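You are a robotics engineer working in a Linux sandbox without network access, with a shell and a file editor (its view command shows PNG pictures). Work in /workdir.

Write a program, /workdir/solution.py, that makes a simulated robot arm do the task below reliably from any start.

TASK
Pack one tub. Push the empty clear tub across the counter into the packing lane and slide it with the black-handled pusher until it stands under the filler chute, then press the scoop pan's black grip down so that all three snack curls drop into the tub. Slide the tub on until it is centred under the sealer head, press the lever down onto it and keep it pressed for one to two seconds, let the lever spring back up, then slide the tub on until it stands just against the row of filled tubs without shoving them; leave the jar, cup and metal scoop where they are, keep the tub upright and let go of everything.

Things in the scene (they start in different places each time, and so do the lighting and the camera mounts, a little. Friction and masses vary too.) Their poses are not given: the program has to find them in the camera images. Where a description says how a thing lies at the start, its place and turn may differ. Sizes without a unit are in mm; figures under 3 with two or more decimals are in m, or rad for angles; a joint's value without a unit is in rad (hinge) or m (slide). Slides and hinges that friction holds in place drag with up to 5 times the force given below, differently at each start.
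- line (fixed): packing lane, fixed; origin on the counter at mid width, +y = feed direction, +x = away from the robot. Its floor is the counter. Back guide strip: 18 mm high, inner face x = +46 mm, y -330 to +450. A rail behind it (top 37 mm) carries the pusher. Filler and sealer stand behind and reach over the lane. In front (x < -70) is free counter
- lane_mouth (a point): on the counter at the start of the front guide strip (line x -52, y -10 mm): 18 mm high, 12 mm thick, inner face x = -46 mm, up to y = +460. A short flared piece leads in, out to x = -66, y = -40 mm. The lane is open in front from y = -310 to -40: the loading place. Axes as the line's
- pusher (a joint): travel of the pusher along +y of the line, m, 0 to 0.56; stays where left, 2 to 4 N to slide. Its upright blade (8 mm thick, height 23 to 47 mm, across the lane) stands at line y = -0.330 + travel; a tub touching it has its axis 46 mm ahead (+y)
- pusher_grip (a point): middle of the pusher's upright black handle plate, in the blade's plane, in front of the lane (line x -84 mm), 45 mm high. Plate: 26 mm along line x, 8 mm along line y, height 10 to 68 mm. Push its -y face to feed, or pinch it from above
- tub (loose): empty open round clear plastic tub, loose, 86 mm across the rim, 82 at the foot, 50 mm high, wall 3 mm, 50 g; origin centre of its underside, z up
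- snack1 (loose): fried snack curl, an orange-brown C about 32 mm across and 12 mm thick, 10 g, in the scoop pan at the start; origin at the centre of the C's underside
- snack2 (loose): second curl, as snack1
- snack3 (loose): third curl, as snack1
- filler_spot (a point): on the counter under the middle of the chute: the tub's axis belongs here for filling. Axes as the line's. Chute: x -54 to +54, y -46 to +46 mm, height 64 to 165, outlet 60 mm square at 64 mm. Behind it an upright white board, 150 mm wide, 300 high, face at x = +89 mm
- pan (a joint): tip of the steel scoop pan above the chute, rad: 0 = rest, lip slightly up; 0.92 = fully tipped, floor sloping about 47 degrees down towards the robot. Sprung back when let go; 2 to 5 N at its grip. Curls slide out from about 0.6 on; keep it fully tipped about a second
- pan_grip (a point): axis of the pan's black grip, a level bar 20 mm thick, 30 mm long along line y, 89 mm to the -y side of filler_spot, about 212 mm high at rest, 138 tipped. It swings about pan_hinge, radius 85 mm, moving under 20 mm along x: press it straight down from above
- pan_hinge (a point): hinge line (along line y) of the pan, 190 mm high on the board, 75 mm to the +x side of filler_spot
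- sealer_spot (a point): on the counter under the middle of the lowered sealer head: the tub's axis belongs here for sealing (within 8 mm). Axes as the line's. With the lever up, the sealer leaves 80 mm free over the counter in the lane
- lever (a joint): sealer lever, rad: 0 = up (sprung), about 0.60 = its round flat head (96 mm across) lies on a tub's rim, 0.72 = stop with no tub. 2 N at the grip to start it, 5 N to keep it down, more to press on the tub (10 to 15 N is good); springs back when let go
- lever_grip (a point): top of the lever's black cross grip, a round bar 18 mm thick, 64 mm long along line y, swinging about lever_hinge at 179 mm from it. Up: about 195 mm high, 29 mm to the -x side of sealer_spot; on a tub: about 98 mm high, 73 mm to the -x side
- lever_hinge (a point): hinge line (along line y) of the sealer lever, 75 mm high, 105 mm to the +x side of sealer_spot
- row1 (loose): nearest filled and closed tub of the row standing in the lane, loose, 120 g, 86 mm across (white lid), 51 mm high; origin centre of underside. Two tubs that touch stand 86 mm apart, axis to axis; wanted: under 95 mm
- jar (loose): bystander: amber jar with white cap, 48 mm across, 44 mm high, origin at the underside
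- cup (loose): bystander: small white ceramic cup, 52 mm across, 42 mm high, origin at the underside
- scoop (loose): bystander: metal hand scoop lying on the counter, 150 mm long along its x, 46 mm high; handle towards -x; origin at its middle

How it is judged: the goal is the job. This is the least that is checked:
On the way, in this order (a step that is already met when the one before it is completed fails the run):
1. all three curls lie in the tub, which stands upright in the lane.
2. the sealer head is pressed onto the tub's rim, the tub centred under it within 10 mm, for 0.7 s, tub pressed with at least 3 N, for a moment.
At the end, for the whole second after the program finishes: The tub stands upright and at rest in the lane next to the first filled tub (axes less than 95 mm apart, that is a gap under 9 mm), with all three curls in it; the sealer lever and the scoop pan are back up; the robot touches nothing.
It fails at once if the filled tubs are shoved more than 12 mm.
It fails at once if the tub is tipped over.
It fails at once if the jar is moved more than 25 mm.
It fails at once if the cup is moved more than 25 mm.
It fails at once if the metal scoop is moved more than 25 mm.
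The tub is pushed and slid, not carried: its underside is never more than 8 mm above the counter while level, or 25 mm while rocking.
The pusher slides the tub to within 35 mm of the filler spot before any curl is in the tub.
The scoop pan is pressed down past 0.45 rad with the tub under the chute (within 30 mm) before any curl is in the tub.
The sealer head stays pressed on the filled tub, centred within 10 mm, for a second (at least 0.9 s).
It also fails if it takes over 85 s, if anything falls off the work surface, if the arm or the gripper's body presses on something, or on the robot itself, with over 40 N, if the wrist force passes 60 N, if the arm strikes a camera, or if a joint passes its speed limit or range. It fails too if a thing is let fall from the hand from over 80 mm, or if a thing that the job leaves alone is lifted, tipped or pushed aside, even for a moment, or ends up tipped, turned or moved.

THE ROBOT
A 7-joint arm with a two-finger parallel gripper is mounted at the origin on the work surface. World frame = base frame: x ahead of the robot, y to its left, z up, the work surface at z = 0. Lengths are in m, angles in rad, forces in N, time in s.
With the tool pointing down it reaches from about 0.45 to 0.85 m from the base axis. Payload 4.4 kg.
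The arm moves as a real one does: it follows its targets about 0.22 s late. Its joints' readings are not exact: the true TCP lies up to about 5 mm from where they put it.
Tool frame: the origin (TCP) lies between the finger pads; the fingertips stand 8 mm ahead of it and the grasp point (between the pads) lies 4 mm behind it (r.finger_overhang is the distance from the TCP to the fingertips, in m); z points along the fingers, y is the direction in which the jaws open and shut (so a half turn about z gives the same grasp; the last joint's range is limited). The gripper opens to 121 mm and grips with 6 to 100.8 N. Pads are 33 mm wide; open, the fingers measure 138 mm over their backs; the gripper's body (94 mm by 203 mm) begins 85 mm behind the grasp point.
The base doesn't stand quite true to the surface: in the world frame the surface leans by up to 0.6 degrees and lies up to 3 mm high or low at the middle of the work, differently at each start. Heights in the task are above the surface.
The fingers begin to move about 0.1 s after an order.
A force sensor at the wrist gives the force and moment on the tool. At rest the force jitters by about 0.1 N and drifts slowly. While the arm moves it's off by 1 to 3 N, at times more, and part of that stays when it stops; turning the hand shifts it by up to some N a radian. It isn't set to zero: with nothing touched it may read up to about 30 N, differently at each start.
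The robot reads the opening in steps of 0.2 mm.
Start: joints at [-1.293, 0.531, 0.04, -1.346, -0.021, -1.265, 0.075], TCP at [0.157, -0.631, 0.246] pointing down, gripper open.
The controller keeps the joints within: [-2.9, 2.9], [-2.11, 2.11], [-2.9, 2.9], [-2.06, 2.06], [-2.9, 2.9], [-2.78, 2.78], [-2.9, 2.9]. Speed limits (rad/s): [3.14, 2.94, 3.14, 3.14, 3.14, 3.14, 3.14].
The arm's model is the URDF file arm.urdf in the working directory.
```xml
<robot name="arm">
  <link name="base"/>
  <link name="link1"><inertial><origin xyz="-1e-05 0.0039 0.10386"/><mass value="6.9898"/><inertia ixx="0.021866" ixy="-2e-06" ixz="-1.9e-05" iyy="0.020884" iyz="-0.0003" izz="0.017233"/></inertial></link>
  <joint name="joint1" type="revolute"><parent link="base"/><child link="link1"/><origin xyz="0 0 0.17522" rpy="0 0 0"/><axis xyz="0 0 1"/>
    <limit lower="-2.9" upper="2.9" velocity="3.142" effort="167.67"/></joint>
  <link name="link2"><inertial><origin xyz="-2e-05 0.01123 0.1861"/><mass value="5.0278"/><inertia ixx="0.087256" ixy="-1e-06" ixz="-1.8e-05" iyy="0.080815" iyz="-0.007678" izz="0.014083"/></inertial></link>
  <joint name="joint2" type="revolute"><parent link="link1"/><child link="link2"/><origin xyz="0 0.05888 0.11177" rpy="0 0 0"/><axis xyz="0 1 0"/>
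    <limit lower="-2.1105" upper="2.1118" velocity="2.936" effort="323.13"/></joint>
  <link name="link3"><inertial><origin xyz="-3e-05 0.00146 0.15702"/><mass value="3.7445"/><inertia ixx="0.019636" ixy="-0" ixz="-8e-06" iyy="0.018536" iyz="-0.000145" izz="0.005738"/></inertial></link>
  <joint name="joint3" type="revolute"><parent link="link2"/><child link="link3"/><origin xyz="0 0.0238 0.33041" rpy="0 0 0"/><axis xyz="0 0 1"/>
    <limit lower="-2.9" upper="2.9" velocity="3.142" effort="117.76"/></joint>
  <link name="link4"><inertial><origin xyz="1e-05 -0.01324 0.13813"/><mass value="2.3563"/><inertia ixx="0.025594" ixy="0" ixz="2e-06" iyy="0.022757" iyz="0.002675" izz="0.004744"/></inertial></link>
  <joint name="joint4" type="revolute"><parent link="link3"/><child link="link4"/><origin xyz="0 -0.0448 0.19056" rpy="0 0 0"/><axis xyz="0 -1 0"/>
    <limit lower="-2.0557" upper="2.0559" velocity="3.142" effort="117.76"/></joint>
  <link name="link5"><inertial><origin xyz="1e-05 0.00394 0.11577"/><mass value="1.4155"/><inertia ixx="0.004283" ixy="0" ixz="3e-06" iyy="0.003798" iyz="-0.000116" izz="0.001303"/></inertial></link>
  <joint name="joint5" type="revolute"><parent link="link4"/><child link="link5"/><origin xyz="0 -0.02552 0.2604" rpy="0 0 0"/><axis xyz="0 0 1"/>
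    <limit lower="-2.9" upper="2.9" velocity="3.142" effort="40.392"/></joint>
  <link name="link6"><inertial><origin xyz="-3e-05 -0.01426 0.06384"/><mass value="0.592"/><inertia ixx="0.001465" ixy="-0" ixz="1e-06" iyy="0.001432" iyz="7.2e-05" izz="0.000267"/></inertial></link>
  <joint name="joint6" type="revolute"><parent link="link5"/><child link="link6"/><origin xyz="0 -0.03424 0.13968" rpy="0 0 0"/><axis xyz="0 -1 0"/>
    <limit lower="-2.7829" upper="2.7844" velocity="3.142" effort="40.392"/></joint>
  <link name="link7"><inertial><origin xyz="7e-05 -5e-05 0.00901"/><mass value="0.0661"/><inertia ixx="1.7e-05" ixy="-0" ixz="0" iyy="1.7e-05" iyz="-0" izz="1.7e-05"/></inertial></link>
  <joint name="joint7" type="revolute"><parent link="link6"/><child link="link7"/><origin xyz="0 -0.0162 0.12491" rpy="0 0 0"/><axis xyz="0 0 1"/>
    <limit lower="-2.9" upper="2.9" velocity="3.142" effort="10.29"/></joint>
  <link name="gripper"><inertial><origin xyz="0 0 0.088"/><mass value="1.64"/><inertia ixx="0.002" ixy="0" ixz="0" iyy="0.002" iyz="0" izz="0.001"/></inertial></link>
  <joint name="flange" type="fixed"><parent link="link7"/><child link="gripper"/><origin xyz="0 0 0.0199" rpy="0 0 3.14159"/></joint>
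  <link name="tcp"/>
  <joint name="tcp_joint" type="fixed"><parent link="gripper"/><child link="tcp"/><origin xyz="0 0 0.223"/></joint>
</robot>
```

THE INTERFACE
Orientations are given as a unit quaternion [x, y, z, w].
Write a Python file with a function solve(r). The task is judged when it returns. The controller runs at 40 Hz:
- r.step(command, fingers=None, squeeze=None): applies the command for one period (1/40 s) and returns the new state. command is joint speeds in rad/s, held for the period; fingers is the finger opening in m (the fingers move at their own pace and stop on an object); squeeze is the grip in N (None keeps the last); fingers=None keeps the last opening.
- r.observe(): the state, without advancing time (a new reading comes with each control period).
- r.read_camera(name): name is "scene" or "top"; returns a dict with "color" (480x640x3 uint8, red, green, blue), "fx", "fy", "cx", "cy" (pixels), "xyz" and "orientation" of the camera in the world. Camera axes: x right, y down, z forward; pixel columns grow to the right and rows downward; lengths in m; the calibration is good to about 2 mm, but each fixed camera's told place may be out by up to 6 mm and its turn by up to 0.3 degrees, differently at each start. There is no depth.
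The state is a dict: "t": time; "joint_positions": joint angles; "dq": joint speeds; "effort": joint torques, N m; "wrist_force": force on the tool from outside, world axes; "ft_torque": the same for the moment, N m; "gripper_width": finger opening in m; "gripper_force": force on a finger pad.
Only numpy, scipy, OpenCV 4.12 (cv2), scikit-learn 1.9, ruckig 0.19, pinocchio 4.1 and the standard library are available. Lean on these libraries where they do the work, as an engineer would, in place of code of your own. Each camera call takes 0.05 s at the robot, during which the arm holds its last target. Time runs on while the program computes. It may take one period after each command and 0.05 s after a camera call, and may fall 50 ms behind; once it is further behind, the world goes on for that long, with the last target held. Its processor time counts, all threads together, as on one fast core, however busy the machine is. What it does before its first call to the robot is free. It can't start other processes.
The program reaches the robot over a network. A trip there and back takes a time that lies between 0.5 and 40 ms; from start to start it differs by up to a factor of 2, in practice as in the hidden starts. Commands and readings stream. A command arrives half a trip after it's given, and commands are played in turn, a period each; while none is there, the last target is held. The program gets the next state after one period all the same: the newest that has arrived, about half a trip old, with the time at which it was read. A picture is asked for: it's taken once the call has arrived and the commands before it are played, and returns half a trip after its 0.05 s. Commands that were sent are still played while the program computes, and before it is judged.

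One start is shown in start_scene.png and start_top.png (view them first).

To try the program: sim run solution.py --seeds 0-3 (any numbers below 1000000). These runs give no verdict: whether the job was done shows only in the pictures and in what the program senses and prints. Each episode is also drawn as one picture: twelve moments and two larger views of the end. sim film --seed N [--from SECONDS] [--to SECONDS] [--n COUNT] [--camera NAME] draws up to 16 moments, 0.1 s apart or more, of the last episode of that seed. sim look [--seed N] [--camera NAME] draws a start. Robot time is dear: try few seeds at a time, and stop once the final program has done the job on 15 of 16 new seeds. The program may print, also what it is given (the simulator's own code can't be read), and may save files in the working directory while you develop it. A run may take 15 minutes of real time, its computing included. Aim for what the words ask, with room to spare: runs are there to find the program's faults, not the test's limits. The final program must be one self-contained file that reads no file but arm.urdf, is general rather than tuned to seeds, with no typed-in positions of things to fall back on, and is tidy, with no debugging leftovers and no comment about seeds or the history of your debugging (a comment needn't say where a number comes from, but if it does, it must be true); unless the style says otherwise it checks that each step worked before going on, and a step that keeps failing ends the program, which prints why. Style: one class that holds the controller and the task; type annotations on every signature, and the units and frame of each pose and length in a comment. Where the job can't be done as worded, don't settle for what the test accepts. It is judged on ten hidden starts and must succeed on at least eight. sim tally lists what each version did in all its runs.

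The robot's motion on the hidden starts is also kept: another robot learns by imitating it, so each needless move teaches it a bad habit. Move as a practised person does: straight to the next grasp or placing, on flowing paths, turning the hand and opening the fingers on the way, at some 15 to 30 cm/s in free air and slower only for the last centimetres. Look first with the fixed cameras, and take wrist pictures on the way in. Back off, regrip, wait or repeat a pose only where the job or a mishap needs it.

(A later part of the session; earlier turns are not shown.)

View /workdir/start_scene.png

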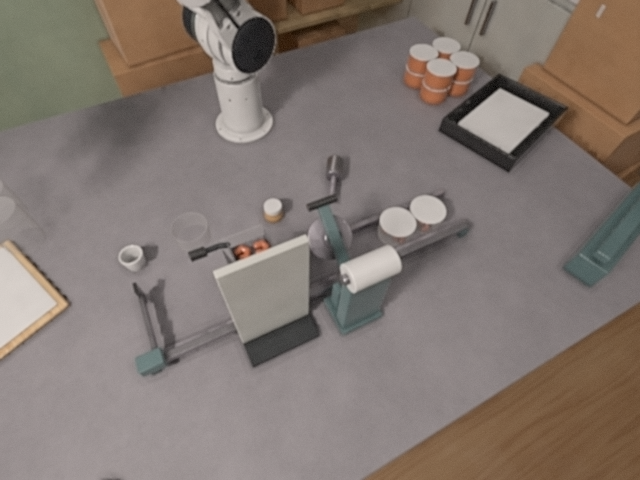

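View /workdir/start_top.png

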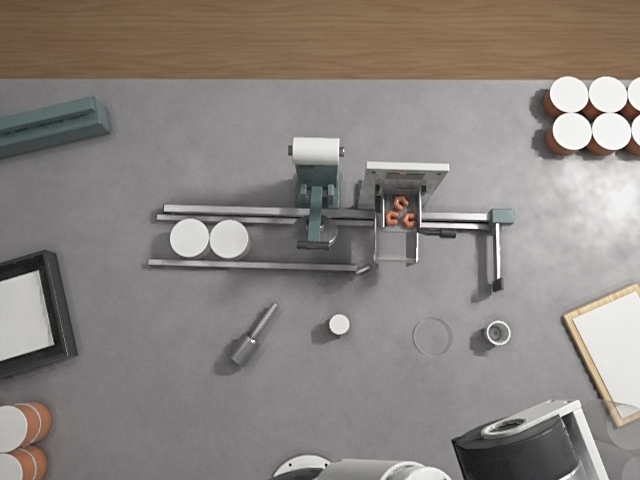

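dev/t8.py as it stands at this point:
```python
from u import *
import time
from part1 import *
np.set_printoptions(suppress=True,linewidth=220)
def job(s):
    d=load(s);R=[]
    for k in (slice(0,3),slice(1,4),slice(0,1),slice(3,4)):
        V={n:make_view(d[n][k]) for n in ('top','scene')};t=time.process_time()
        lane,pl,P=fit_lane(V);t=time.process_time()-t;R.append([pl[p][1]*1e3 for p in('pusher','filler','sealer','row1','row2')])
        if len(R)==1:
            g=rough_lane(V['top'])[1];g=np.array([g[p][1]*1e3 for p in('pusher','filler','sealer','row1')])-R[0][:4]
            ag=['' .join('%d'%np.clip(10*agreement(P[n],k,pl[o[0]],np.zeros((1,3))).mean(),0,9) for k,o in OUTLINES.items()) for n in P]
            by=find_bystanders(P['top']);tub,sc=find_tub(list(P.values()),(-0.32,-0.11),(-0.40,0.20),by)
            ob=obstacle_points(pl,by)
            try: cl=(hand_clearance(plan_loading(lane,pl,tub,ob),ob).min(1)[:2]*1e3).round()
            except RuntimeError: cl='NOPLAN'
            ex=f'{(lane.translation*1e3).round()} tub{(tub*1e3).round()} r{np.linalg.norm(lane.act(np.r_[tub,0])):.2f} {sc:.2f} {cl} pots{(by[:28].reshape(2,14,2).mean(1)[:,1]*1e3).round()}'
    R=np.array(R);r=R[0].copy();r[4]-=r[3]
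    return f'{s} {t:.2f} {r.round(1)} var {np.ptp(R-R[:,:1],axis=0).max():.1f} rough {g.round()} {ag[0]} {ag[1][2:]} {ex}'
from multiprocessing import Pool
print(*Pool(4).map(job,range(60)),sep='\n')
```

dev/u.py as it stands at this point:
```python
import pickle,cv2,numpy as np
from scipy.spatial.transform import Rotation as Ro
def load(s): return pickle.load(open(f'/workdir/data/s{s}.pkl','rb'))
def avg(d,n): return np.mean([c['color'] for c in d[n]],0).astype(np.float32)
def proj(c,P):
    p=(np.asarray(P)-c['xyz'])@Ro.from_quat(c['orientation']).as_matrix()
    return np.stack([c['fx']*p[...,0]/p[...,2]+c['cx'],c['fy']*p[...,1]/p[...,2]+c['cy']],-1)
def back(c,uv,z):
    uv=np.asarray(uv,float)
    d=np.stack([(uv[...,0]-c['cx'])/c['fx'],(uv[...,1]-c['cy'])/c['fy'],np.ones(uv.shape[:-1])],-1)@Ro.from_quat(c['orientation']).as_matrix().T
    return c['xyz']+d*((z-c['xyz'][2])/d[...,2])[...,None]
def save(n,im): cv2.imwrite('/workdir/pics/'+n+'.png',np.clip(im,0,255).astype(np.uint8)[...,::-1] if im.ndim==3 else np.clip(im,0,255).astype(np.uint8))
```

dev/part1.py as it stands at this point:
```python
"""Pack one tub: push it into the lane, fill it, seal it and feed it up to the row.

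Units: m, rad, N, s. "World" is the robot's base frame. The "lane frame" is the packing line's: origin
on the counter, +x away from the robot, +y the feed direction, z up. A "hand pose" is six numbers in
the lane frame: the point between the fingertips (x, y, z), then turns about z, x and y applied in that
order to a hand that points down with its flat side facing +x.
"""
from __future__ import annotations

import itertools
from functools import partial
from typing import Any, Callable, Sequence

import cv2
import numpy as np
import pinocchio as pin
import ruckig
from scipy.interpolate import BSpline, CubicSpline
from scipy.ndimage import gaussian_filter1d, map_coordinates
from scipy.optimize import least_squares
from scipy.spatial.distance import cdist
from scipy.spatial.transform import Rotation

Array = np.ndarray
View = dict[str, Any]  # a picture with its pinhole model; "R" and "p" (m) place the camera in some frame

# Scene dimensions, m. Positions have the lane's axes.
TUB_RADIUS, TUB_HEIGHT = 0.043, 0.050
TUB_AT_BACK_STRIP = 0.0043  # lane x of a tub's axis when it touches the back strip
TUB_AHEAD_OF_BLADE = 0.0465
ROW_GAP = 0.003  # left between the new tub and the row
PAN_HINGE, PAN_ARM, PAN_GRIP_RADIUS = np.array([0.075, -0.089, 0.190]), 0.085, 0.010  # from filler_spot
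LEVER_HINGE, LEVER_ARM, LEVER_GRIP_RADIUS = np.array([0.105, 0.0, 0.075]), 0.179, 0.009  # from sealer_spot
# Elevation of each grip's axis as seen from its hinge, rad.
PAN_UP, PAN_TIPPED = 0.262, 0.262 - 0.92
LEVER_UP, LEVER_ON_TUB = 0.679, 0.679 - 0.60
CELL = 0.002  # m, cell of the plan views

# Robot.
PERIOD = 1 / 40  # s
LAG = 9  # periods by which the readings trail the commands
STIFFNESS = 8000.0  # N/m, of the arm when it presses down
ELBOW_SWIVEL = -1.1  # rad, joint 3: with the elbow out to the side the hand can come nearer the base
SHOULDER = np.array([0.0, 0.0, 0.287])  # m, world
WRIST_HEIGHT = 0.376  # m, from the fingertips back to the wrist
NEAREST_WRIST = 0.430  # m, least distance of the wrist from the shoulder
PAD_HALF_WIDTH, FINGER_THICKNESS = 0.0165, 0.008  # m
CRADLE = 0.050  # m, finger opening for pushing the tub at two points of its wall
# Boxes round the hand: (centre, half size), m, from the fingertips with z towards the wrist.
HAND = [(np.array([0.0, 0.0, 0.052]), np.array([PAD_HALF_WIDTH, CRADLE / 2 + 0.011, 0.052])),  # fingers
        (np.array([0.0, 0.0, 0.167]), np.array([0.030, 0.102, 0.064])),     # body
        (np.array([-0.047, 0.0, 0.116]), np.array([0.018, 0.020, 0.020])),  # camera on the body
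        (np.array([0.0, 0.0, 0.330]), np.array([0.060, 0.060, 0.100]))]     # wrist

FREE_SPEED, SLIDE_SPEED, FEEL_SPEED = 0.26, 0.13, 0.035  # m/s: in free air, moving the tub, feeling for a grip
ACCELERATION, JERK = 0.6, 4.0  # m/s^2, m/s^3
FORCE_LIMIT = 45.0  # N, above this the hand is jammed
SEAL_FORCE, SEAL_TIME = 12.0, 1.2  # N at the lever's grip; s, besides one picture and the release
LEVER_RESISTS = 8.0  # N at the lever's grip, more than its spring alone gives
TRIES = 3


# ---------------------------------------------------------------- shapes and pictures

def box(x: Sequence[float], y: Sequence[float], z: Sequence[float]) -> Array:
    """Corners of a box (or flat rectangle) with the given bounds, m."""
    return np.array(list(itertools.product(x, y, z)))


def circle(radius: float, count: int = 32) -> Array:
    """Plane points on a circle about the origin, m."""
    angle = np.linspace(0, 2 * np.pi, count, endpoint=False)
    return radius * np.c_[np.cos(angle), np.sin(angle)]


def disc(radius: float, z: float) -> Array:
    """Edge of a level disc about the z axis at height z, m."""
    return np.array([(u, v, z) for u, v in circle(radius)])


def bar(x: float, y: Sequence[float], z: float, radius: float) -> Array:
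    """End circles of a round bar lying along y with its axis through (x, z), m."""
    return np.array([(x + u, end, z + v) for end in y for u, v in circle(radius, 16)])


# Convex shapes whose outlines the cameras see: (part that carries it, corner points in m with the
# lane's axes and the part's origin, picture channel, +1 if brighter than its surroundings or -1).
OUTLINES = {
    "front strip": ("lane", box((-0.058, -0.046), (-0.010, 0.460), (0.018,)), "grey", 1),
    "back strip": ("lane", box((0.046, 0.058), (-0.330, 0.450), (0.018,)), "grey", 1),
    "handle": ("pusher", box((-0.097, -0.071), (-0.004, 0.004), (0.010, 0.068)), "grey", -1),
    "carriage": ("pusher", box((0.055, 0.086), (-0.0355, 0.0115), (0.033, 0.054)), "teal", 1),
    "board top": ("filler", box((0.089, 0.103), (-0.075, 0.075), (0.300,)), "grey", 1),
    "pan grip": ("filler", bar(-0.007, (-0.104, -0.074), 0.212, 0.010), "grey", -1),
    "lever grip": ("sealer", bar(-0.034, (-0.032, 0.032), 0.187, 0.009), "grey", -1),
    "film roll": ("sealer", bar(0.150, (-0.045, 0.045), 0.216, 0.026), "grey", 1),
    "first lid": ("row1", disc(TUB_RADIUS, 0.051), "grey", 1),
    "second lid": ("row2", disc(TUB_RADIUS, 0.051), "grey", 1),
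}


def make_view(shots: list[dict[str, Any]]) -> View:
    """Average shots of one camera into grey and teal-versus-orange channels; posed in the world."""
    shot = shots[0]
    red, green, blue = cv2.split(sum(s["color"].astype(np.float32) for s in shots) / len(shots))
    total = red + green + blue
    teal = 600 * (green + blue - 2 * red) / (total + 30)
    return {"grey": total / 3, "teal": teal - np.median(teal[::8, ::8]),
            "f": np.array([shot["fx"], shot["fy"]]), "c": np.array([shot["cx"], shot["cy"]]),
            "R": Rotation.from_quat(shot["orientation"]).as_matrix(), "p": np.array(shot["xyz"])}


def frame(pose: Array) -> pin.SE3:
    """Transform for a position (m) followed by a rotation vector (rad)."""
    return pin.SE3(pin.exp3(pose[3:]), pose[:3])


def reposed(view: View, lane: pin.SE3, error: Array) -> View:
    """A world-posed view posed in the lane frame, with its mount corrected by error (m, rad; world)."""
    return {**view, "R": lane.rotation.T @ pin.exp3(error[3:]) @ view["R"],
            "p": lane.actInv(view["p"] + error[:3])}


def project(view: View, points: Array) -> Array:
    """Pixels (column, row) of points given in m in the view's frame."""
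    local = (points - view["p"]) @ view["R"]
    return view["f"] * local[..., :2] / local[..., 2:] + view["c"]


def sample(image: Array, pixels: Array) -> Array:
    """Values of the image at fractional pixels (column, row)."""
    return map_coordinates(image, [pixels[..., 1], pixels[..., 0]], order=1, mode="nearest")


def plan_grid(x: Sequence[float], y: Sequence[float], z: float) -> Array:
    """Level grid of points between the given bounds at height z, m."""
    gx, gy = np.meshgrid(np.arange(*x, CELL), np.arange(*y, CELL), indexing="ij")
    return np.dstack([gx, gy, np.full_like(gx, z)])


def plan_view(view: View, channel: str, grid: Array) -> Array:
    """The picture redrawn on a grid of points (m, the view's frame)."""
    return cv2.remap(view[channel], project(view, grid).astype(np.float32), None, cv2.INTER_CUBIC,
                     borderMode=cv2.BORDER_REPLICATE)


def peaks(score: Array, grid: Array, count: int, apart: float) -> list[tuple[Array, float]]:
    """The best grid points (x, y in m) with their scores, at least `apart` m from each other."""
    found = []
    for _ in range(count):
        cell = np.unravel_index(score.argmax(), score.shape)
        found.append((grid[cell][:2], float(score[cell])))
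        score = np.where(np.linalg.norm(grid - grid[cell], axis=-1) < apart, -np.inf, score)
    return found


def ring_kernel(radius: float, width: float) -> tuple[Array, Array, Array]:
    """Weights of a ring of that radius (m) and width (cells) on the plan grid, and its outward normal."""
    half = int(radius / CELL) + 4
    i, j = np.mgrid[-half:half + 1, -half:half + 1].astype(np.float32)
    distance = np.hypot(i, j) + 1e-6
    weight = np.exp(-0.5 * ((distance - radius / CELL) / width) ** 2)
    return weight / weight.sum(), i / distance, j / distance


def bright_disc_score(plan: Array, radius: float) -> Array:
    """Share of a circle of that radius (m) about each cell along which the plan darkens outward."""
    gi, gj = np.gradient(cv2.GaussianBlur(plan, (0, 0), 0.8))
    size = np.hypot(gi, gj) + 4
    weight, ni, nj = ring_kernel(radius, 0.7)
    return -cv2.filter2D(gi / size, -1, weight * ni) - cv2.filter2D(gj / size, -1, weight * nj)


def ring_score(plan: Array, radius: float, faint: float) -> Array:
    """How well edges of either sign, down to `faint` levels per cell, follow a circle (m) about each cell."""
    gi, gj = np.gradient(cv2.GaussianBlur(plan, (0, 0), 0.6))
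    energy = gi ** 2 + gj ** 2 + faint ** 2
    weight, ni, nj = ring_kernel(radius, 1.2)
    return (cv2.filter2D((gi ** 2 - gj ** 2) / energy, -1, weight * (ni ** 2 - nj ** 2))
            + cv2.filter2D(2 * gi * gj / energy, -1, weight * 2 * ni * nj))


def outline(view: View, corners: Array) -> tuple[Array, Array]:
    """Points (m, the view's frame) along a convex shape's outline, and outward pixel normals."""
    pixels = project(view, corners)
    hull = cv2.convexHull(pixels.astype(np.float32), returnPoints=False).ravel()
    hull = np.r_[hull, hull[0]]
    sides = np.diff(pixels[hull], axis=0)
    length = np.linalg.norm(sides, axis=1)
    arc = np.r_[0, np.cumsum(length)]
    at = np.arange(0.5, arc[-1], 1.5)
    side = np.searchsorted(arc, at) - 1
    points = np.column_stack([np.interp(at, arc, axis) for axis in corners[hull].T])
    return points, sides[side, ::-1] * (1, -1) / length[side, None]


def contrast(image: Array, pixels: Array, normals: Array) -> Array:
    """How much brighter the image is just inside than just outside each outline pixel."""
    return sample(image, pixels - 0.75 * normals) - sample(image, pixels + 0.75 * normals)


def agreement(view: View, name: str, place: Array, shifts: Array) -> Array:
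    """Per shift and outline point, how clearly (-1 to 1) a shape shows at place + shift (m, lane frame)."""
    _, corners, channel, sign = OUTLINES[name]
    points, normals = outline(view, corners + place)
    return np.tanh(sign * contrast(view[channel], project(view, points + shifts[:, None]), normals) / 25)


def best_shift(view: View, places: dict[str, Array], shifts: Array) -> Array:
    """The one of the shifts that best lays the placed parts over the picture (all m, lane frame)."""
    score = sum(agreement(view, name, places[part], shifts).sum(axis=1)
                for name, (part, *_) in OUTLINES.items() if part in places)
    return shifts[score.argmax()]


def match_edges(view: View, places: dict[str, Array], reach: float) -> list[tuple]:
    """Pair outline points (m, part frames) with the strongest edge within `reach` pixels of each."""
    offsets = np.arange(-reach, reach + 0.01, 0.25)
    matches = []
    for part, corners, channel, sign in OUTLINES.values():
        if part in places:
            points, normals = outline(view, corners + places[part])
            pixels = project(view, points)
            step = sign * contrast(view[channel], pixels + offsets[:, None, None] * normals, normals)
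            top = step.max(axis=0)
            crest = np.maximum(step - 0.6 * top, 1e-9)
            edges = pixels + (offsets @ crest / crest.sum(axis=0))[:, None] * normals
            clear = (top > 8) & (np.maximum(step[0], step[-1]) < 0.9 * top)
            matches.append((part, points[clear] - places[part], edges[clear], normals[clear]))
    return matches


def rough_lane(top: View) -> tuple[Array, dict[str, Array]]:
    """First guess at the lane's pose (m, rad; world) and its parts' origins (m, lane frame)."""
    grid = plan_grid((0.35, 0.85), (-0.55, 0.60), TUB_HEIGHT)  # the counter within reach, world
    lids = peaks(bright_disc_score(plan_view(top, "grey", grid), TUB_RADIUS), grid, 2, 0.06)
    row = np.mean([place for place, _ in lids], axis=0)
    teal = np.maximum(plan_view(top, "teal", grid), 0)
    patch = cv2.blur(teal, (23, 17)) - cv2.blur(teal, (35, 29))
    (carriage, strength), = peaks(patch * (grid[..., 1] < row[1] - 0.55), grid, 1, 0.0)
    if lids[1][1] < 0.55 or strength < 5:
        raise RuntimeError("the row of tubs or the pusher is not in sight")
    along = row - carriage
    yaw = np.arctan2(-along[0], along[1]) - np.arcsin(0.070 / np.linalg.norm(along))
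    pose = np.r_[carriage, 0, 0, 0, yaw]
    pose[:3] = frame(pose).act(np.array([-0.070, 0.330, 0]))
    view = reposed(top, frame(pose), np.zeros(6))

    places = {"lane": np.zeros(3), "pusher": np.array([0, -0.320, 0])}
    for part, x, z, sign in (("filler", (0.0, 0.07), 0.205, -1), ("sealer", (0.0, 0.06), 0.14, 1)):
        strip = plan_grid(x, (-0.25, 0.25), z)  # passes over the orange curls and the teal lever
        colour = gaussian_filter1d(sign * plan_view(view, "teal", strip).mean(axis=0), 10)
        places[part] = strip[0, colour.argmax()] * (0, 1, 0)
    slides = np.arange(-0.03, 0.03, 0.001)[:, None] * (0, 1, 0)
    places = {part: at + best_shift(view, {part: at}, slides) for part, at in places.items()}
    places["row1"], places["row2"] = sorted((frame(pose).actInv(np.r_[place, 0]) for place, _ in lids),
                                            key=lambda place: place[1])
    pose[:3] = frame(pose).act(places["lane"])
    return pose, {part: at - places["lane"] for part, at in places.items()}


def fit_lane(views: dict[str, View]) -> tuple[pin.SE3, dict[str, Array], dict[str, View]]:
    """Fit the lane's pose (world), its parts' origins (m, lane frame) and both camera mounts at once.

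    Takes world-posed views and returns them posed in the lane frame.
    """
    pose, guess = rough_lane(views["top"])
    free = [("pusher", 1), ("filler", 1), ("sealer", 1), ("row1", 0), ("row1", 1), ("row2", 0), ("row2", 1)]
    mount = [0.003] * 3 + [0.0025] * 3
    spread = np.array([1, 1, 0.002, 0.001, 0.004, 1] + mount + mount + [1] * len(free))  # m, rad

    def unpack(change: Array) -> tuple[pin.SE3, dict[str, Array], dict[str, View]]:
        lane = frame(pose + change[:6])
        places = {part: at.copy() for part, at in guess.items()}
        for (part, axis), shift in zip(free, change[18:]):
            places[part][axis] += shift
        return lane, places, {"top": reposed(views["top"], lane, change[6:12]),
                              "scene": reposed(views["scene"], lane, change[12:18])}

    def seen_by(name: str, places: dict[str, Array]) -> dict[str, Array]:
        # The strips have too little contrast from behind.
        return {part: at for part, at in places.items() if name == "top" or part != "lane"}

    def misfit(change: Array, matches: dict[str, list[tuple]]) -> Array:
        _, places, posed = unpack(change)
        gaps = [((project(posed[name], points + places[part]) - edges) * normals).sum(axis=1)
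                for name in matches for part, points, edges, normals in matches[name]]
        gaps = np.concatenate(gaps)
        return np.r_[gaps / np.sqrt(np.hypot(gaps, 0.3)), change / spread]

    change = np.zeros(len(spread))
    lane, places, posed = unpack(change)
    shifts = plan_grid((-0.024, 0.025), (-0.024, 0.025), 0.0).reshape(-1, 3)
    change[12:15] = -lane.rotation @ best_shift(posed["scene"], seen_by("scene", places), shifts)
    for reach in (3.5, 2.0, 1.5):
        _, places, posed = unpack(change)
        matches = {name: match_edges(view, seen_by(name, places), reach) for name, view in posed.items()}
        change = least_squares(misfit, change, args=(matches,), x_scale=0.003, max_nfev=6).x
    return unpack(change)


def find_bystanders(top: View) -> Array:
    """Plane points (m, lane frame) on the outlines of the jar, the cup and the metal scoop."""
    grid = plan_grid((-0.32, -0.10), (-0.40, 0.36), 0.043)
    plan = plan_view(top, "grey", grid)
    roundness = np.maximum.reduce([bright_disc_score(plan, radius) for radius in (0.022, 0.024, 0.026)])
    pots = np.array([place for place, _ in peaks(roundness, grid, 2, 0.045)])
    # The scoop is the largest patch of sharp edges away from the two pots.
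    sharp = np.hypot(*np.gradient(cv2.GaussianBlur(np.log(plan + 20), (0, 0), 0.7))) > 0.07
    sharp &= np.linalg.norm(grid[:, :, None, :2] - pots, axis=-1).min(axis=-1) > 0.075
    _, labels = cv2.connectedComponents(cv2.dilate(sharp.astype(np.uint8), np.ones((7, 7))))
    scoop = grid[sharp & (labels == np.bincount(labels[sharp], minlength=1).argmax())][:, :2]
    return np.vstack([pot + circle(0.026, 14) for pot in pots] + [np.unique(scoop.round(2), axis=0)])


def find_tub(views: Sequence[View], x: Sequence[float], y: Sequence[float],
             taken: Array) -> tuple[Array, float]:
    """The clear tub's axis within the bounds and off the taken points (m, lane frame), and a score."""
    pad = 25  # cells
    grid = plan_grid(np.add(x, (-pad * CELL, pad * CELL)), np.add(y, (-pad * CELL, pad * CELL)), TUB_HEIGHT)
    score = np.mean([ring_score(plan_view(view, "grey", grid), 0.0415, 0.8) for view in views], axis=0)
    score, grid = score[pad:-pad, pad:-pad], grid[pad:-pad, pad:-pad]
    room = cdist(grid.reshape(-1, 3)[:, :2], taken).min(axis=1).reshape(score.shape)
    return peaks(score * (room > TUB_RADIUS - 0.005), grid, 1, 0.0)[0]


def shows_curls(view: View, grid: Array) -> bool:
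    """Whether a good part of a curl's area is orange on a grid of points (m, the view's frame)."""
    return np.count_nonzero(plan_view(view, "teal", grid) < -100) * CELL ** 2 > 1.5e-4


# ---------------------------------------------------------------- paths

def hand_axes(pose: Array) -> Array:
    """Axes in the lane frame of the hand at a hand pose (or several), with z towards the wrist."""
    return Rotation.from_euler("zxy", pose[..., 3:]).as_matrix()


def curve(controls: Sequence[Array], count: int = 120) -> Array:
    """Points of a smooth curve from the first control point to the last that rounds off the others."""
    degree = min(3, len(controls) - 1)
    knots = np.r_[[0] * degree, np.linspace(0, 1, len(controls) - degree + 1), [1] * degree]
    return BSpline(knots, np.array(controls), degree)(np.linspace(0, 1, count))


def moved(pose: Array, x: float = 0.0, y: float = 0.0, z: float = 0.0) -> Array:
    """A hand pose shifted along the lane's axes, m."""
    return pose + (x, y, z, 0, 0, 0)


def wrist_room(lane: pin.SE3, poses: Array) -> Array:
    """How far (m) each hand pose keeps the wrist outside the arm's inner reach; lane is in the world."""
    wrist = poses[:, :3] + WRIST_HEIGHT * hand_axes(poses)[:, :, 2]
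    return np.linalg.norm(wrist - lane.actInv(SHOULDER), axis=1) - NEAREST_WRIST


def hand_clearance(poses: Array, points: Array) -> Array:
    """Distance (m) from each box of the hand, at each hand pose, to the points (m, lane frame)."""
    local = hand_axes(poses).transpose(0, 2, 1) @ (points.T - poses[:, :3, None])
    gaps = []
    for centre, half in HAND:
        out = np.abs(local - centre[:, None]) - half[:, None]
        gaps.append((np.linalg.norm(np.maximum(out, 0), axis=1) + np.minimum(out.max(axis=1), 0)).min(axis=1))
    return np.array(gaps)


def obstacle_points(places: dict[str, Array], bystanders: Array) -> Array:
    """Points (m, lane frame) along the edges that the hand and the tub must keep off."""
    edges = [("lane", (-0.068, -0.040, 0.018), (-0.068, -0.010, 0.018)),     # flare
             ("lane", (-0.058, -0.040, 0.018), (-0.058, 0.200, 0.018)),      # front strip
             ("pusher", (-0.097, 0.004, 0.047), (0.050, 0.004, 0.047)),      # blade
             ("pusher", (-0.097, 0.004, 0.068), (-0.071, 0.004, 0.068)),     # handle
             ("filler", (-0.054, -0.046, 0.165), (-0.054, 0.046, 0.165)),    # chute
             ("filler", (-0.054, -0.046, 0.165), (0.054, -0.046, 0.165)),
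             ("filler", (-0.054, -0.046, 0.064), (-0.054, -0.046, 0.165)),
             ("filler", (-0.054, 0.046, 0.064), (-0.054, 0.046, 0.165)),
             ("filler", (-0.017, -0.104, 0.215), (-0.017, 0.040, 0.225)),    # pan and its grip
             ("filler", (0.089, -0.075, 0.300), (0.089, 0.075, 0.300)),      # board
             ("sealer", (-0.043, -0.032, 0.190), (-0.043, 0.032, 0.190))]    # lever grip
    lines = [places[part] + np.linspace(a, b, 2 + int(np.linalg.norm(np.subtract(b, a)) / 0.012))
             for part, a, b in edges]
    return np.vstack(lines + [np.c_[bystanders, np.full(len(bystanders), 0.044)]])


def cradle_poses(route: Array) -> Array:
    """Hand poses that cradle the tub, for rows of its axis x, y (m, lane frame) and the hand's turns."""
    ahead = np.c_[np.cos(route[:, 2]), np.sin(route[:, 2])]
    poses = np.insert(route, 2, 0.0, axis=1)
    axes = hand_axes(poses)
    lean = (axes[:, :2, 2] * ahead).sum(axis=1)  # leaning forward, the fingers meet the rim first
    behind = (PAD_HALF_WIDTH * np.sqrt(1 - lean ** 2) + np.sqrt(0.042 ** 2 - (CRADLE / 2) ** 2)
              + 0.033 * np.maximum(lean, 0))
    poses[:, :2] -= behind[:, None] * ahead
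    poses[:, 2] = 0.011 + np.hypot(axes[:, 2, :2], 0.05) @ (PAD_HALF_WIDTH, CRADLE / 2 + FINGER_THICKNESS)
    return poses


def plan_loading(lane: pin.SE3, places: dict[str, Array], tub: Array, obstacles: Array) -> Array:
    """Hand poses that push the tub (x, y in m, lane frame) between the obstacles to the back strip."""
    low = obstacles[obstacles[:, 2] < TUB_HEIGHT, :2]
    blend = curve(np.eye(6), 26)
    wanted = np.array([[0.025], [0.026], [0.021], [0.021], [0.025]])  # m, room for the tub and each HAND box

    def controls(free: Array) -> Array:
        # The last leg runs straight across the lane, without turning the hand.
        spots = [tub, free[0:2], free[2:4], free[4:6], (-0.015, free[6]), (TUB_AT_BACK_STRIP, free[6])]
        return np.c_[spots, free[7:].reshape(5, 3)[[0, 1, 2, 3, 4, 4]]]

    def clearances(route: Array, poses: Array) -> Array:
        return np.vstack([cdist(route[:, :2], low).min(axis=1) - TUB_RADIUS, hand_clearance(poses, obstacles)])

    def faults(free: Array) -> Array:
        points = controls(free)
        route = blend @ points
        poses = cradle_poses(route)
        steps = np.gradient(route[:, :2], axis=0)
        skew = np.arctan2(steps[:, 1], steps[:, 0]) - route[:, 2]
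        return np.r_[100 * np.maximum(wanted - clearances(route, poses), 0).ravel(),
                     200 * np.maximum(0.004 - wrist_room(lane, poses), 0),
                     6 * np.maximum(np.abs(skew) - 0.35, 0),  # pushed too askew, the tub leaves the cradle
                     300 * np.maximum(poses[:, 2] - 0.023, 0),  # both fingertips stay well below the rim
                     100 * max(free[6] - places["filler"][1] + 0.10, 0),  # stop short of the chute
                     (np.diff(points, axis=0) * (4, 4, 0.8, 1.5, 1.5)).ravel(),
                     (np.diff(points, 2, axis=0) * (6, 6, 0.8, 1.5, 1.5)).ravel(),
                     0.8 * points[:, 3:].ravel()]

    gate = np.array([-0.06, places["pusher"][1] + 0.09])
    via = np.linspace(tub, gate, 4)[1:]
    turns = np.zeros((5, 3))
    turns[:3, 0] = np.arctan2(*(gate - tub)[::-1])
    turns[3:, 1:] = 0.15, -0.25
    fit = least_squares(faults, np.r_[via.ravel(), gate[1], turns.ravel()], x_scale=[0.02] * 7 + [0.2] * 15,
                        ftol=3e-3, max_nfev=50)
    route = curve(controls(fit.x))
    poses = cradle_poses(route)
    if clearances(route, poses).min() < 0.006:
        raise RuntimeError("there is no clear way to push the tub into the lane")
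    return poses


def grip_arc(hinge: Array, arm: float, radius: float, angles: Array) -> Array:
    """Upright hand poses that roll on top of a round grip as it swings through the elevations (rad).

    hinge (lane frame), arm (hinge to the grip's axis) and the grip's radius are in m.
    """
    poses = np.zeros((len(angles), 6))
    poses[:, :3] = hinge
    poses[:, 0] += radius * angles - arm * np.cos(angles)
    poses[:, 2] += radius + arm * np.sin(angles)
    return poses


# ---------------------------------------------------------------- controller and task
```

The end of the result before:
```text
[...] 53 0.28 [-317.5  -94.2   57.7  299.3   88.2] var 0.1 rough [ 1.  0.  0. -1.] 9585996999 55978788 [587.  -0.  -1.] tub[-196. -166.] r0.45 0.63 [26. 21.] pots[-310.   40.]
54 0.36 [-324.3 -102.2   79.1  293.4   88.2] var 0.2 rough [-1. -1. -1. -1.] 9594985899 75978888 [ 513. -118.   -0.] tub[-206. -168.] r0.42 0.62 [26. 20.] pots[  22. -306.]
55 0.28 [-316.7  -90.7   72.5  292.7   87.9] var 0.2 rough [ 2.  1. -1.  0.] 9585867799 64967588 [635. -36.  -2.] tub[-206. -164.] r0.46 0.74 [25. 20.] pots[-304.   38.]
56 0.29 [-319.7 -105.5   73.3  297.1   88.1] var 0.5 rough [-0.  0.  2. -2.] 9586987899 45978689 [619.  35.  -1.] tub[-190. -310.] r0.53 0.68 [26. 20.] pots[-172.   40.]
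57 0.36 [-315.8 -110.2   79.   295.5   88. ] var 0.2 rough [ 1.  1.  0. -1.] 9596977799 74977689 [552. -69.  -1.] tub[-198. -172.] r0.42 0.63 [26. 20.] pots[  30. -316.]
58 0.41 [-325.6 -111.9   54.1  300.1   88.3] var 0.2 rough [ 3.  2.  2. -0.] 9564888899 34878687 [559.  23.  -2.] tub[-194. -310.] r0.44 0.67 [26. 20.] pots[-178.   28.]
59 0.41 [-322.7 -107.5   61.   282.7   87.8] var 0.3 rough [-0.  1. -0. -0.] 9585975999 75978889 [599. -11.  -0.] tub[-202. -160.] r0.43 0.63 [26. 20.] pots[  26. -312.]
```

```bash
cd /workdir; python3 - <<'E'
def rep(a,b):
    global s
    assert a in s,a
    s=s.replace(a,b)
s=open('dev/part1.py').read()
rep("""        colour = gaussian_filter1d(sign * plan_view(view, "teal", strip).mean(axis=0), 10)
""","""        colour = gaussian_filter1d(np.maximum(sign * plan_view(view, "teal", strip), 0).mean(axis=0), 18)
""")
rep("""        change = least_squares(misfit, change, args=(matches,), x_scale=0.003, max_nfev=6).x
    return unpack(change)""","""        change += least_squares(lambda step: misfit(change + step, matches), np.zeros_like(change),
                                x_scale=0.02, max_nfev=6).x
    lane, places, posed = unpack(change)
    for part, at in places.items():
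        shown = [agreement(view, name, at, np.zeros((1, 3))).mean()
                 for camera, view in posed.items() if part in seen_by(camera, places)
                 for name in OUTLINES if OUTLINES[name][0] == part]
        if np.mean(shown) < 0.3:
            raise RuntimeError(f"the {part} cannot be made out in the pictures")
    return lane, places, posed""")
rep("plan_grid((0.35, 0.85), (-0.55, 0.60), TUB_HEIGHT)","plan_grid((0.35, 0.85), (-0.60, 0.62), TUB_HEIGHT)")
open('dev/part1.py','w').write(s)
E
cd dev;export OMP_NUM_THREADS=1 OPENBLAS_NUM_THREADS=1; python3 t8.py | cut -c1-104; python3 -c "
from u import *
from part1 import *
E=[];K=[]
for s in range(60):
    d=load(s);V={n:make_view(d[n][:3]) for n in ('top','scene')};l,pl,P=fit_lane(V);e=[]
    for part, x, z, sign in (('filler', (0.0, 0.07), 0.205, -1), ('sealer', (0.0, 0.06), 0.14, 1)):
        strip = plan_grid(x, (-0.25, 0.25), z)
        c= gaussian_filter1d(np.maximum(sign * plan_view(P['top'], 'teal', strip), 0).mean(axis=0), 18);e.append(strip[0,c.argmax(),1]-pl[part][1])
    E.append(e)
    grid = plan_grid((0.35, 0.85), (-0.60, 0.62), TUB_HEIGHT);top=V['top']
    lids = peaks(bright_disc_score(plan_view(top, 'grey', grid), TUB_RADIUS), grid, 3, 0.06)
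    teal = np.maximum(plan_view(top, 'teal', grid), 0);patch = cv2.blur(teal, (23, 17)) - cv2.blur(teal, (35, 29))
    c=peaks(patch * (grid[..., 1] < (lids[0][0][1]+lids[1][0][1])/2 - 0.55), grid, 2, 0.05);K.append([lids[1][1],lids[2][1],c[0][1],c[1][1]])
print(np.min(E,0),np.max(E,0),np.min(K,0),np.max(K,0))
"
```

```bash
cd /workdir; sim film --seed 20 --from 4.2 --to 11.7 --n 16 --camera scene; sim tally | tail -4
```

```text
multiprocessing.pool.RemoteTraceback: 
"""
Traceback (most recent call last):
  File "/workdir/dev/t8.py", line 9, in job
    lane,pl,P=fit_lane(V);t=time.process_time()-t;R.append([pl[p][1]*1e3 for p in('pusher','filler','sealer','row1','row2')])
              ~~~~~~~~^^^
  File "/workdir/dev/part1.py", line 306, in fit_lane
    raise RuntimeError(f"the {part} cannot be made out in the pictures")
RuntimeError: the filler cannot be made out in the pictures
"""

The above exception was the direct cause of the following exception:

Traceback (most recent call last):
  File "/workdir/dev/t8.py", line 21, in <module>
    print(*Pool(4).map(job,range(60)),sep='\n')
           ~~~~~~~~~~~^^^^^^^^^^^^^^^
RuntimeError: the filler cannot be made out in the pictures
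Traceback (most recent call last):
  File "<string>", line 6, in <module>
    d=load(s);V={n:make_view(d[n][:3]) for n in ('top','scene')};l,pl,P=fit_lane(V);e=[]
                                                                        ~~~~~~~~^^^
  File "/workdir/dev/part1.py", line 306, in fit_lane
    raise RuntimeError(f"the {part} cannot be made out in the pictures")
RuntimeError: the filler cannot be made out in the pictures
```

```text
picture: /workdir/pics/part_0_20.png
version 4, dev/dbg.py: 2 runs, on seeds 1-2; peak wrist force 23 N, highest fall 76 mm, largest shift of a thing to be left alone 1 mm
version 5, dev/dbg.py: 4 runs, on seeds 14-17; peak wrist force 24 N, highest fall 88 mm, largest shift of a thing to be left alone 0 mm
version 6, dev/dbg.py: 6 runs, on seeds 18-23; peak wrist force 19 N, highest fall 90 mm, largest shift of a thing to be left alone 0 mm
The program as it stands hasn't run.
```

View /workdir/pics/part_0_20.png

```bash
cd /workdir/dev; python3 -c "
from u import *
from part1 import *
np.set_printoptions(suppress=True,linewidth=220);o=[]
for s in (22,33,40):
    d=load(s);top=make_view(d['top'][:3]);pose,pl=rough_lane(top);v=reposed(top,frame(pose),np.zeros(6))
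    strip = plan_grid((0,.07), (-0.25, 0.25), .205);c= gaussian_filter1d(np.maximum(-plan_view(v, 'teal', strip), 0).mean(axis=0), 18);print(s,strip[0,c.argmax(),1],pl['filler'])
    sl=np.arange(-.13,-.05,.002)[:,None]*(0,1,0)
    for n in('board top','pan grip'): print(agreement(v,n,np.zeros(3),sl).sum(1).round().astype(int))
    im=cv2.resize(avg(d,'top')[110:270,300:520],None,fx=3,fy=3,interpolation=cv2.INTER_CUBIC)
    for part,c,_,_ in OUTLINES.values():
        for p in project(v,outline(v,c+pl[part])[0]): cv2.circle(im,tuple(((p-(300,110))*3+1).round().astype(int).tolist()),0,(255,0,0))
    o.append(im)
save('z',np.hstack(o))
"
```

View /workdir/pics/z.png

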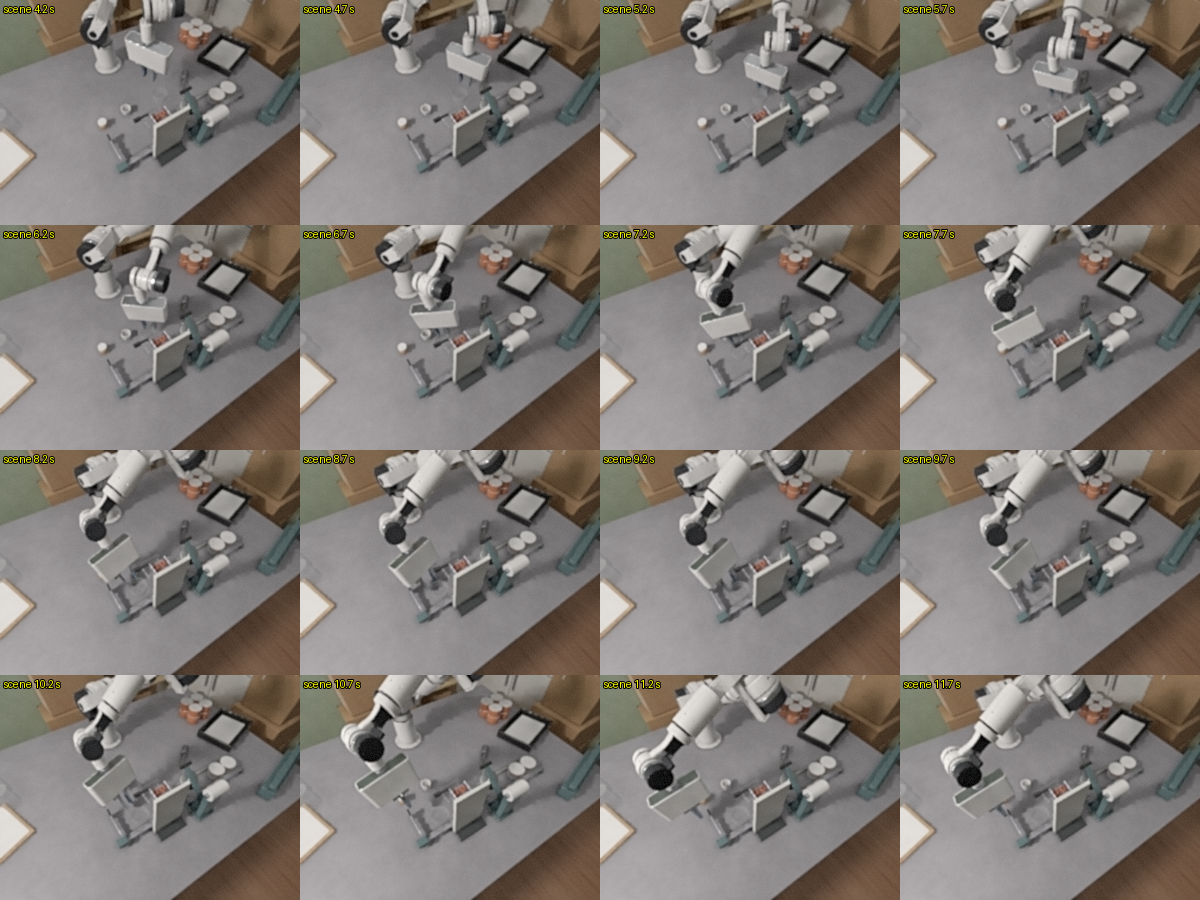

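```text
22 -0.08799999999999986 [ 0.   -0.06  0.  ]
[ 5  5  6  6  6  7  7  8  8  9 10 10 10 11 11 12 12 12 13 13 14 21 20 11 14 16 16 17 18 17 17 17 16 16 16 17 16 20 19 17]
[14 14 14 15 14 12  8  8  9  9  7  7  6  5  4  3  2  1 -1 -3  1  0  0  1 -1  1  3  3  4  6  7  8  9 10 12 14 10  6  9 10]
33 -0.10599999999999987 [ 0.    -0.076  0.   ]
[ -9 -10 -10 -10 -11 -11 -10 -10 -10 -10 -10 -10  -6  -3  -4 -12 -10  -8  -7  -7  -7  -8  -8  -9 -10  -9  -8  -8  -8  -8  -7  -8  -8  -8  -8  -5  -4  -8  -8  -8]
[ 3  2  0  0 -1 -2 -3 -2 -3 -5 -7 -7 -4 -1 -2 -4 -5 -3 -1  1  1  3  6  7  8  9 11 13 11  8 10 13 16 15  7  5 10  9  7  7]
40 -0.07999999999999985 [ 0.    -0.052  0.   ]
[10 11 11 10 11 11 11 12 13 13 13 14 14 14 15 17 17 16 17 18 18 19 19 21 26 29 23 19 22 23 23 23 22 22 22 21 21 21 21 21]
[-3 -3 -3 -4 -5 -6 -3 -3 -5 -6 -5 -4 -3 -2 -1 -2 -3 -3 -4 -3 -2 -4 -7 -6 -1  1  3 -1  0  1  2  4  6  7  8 10 11 12 14 17]
```

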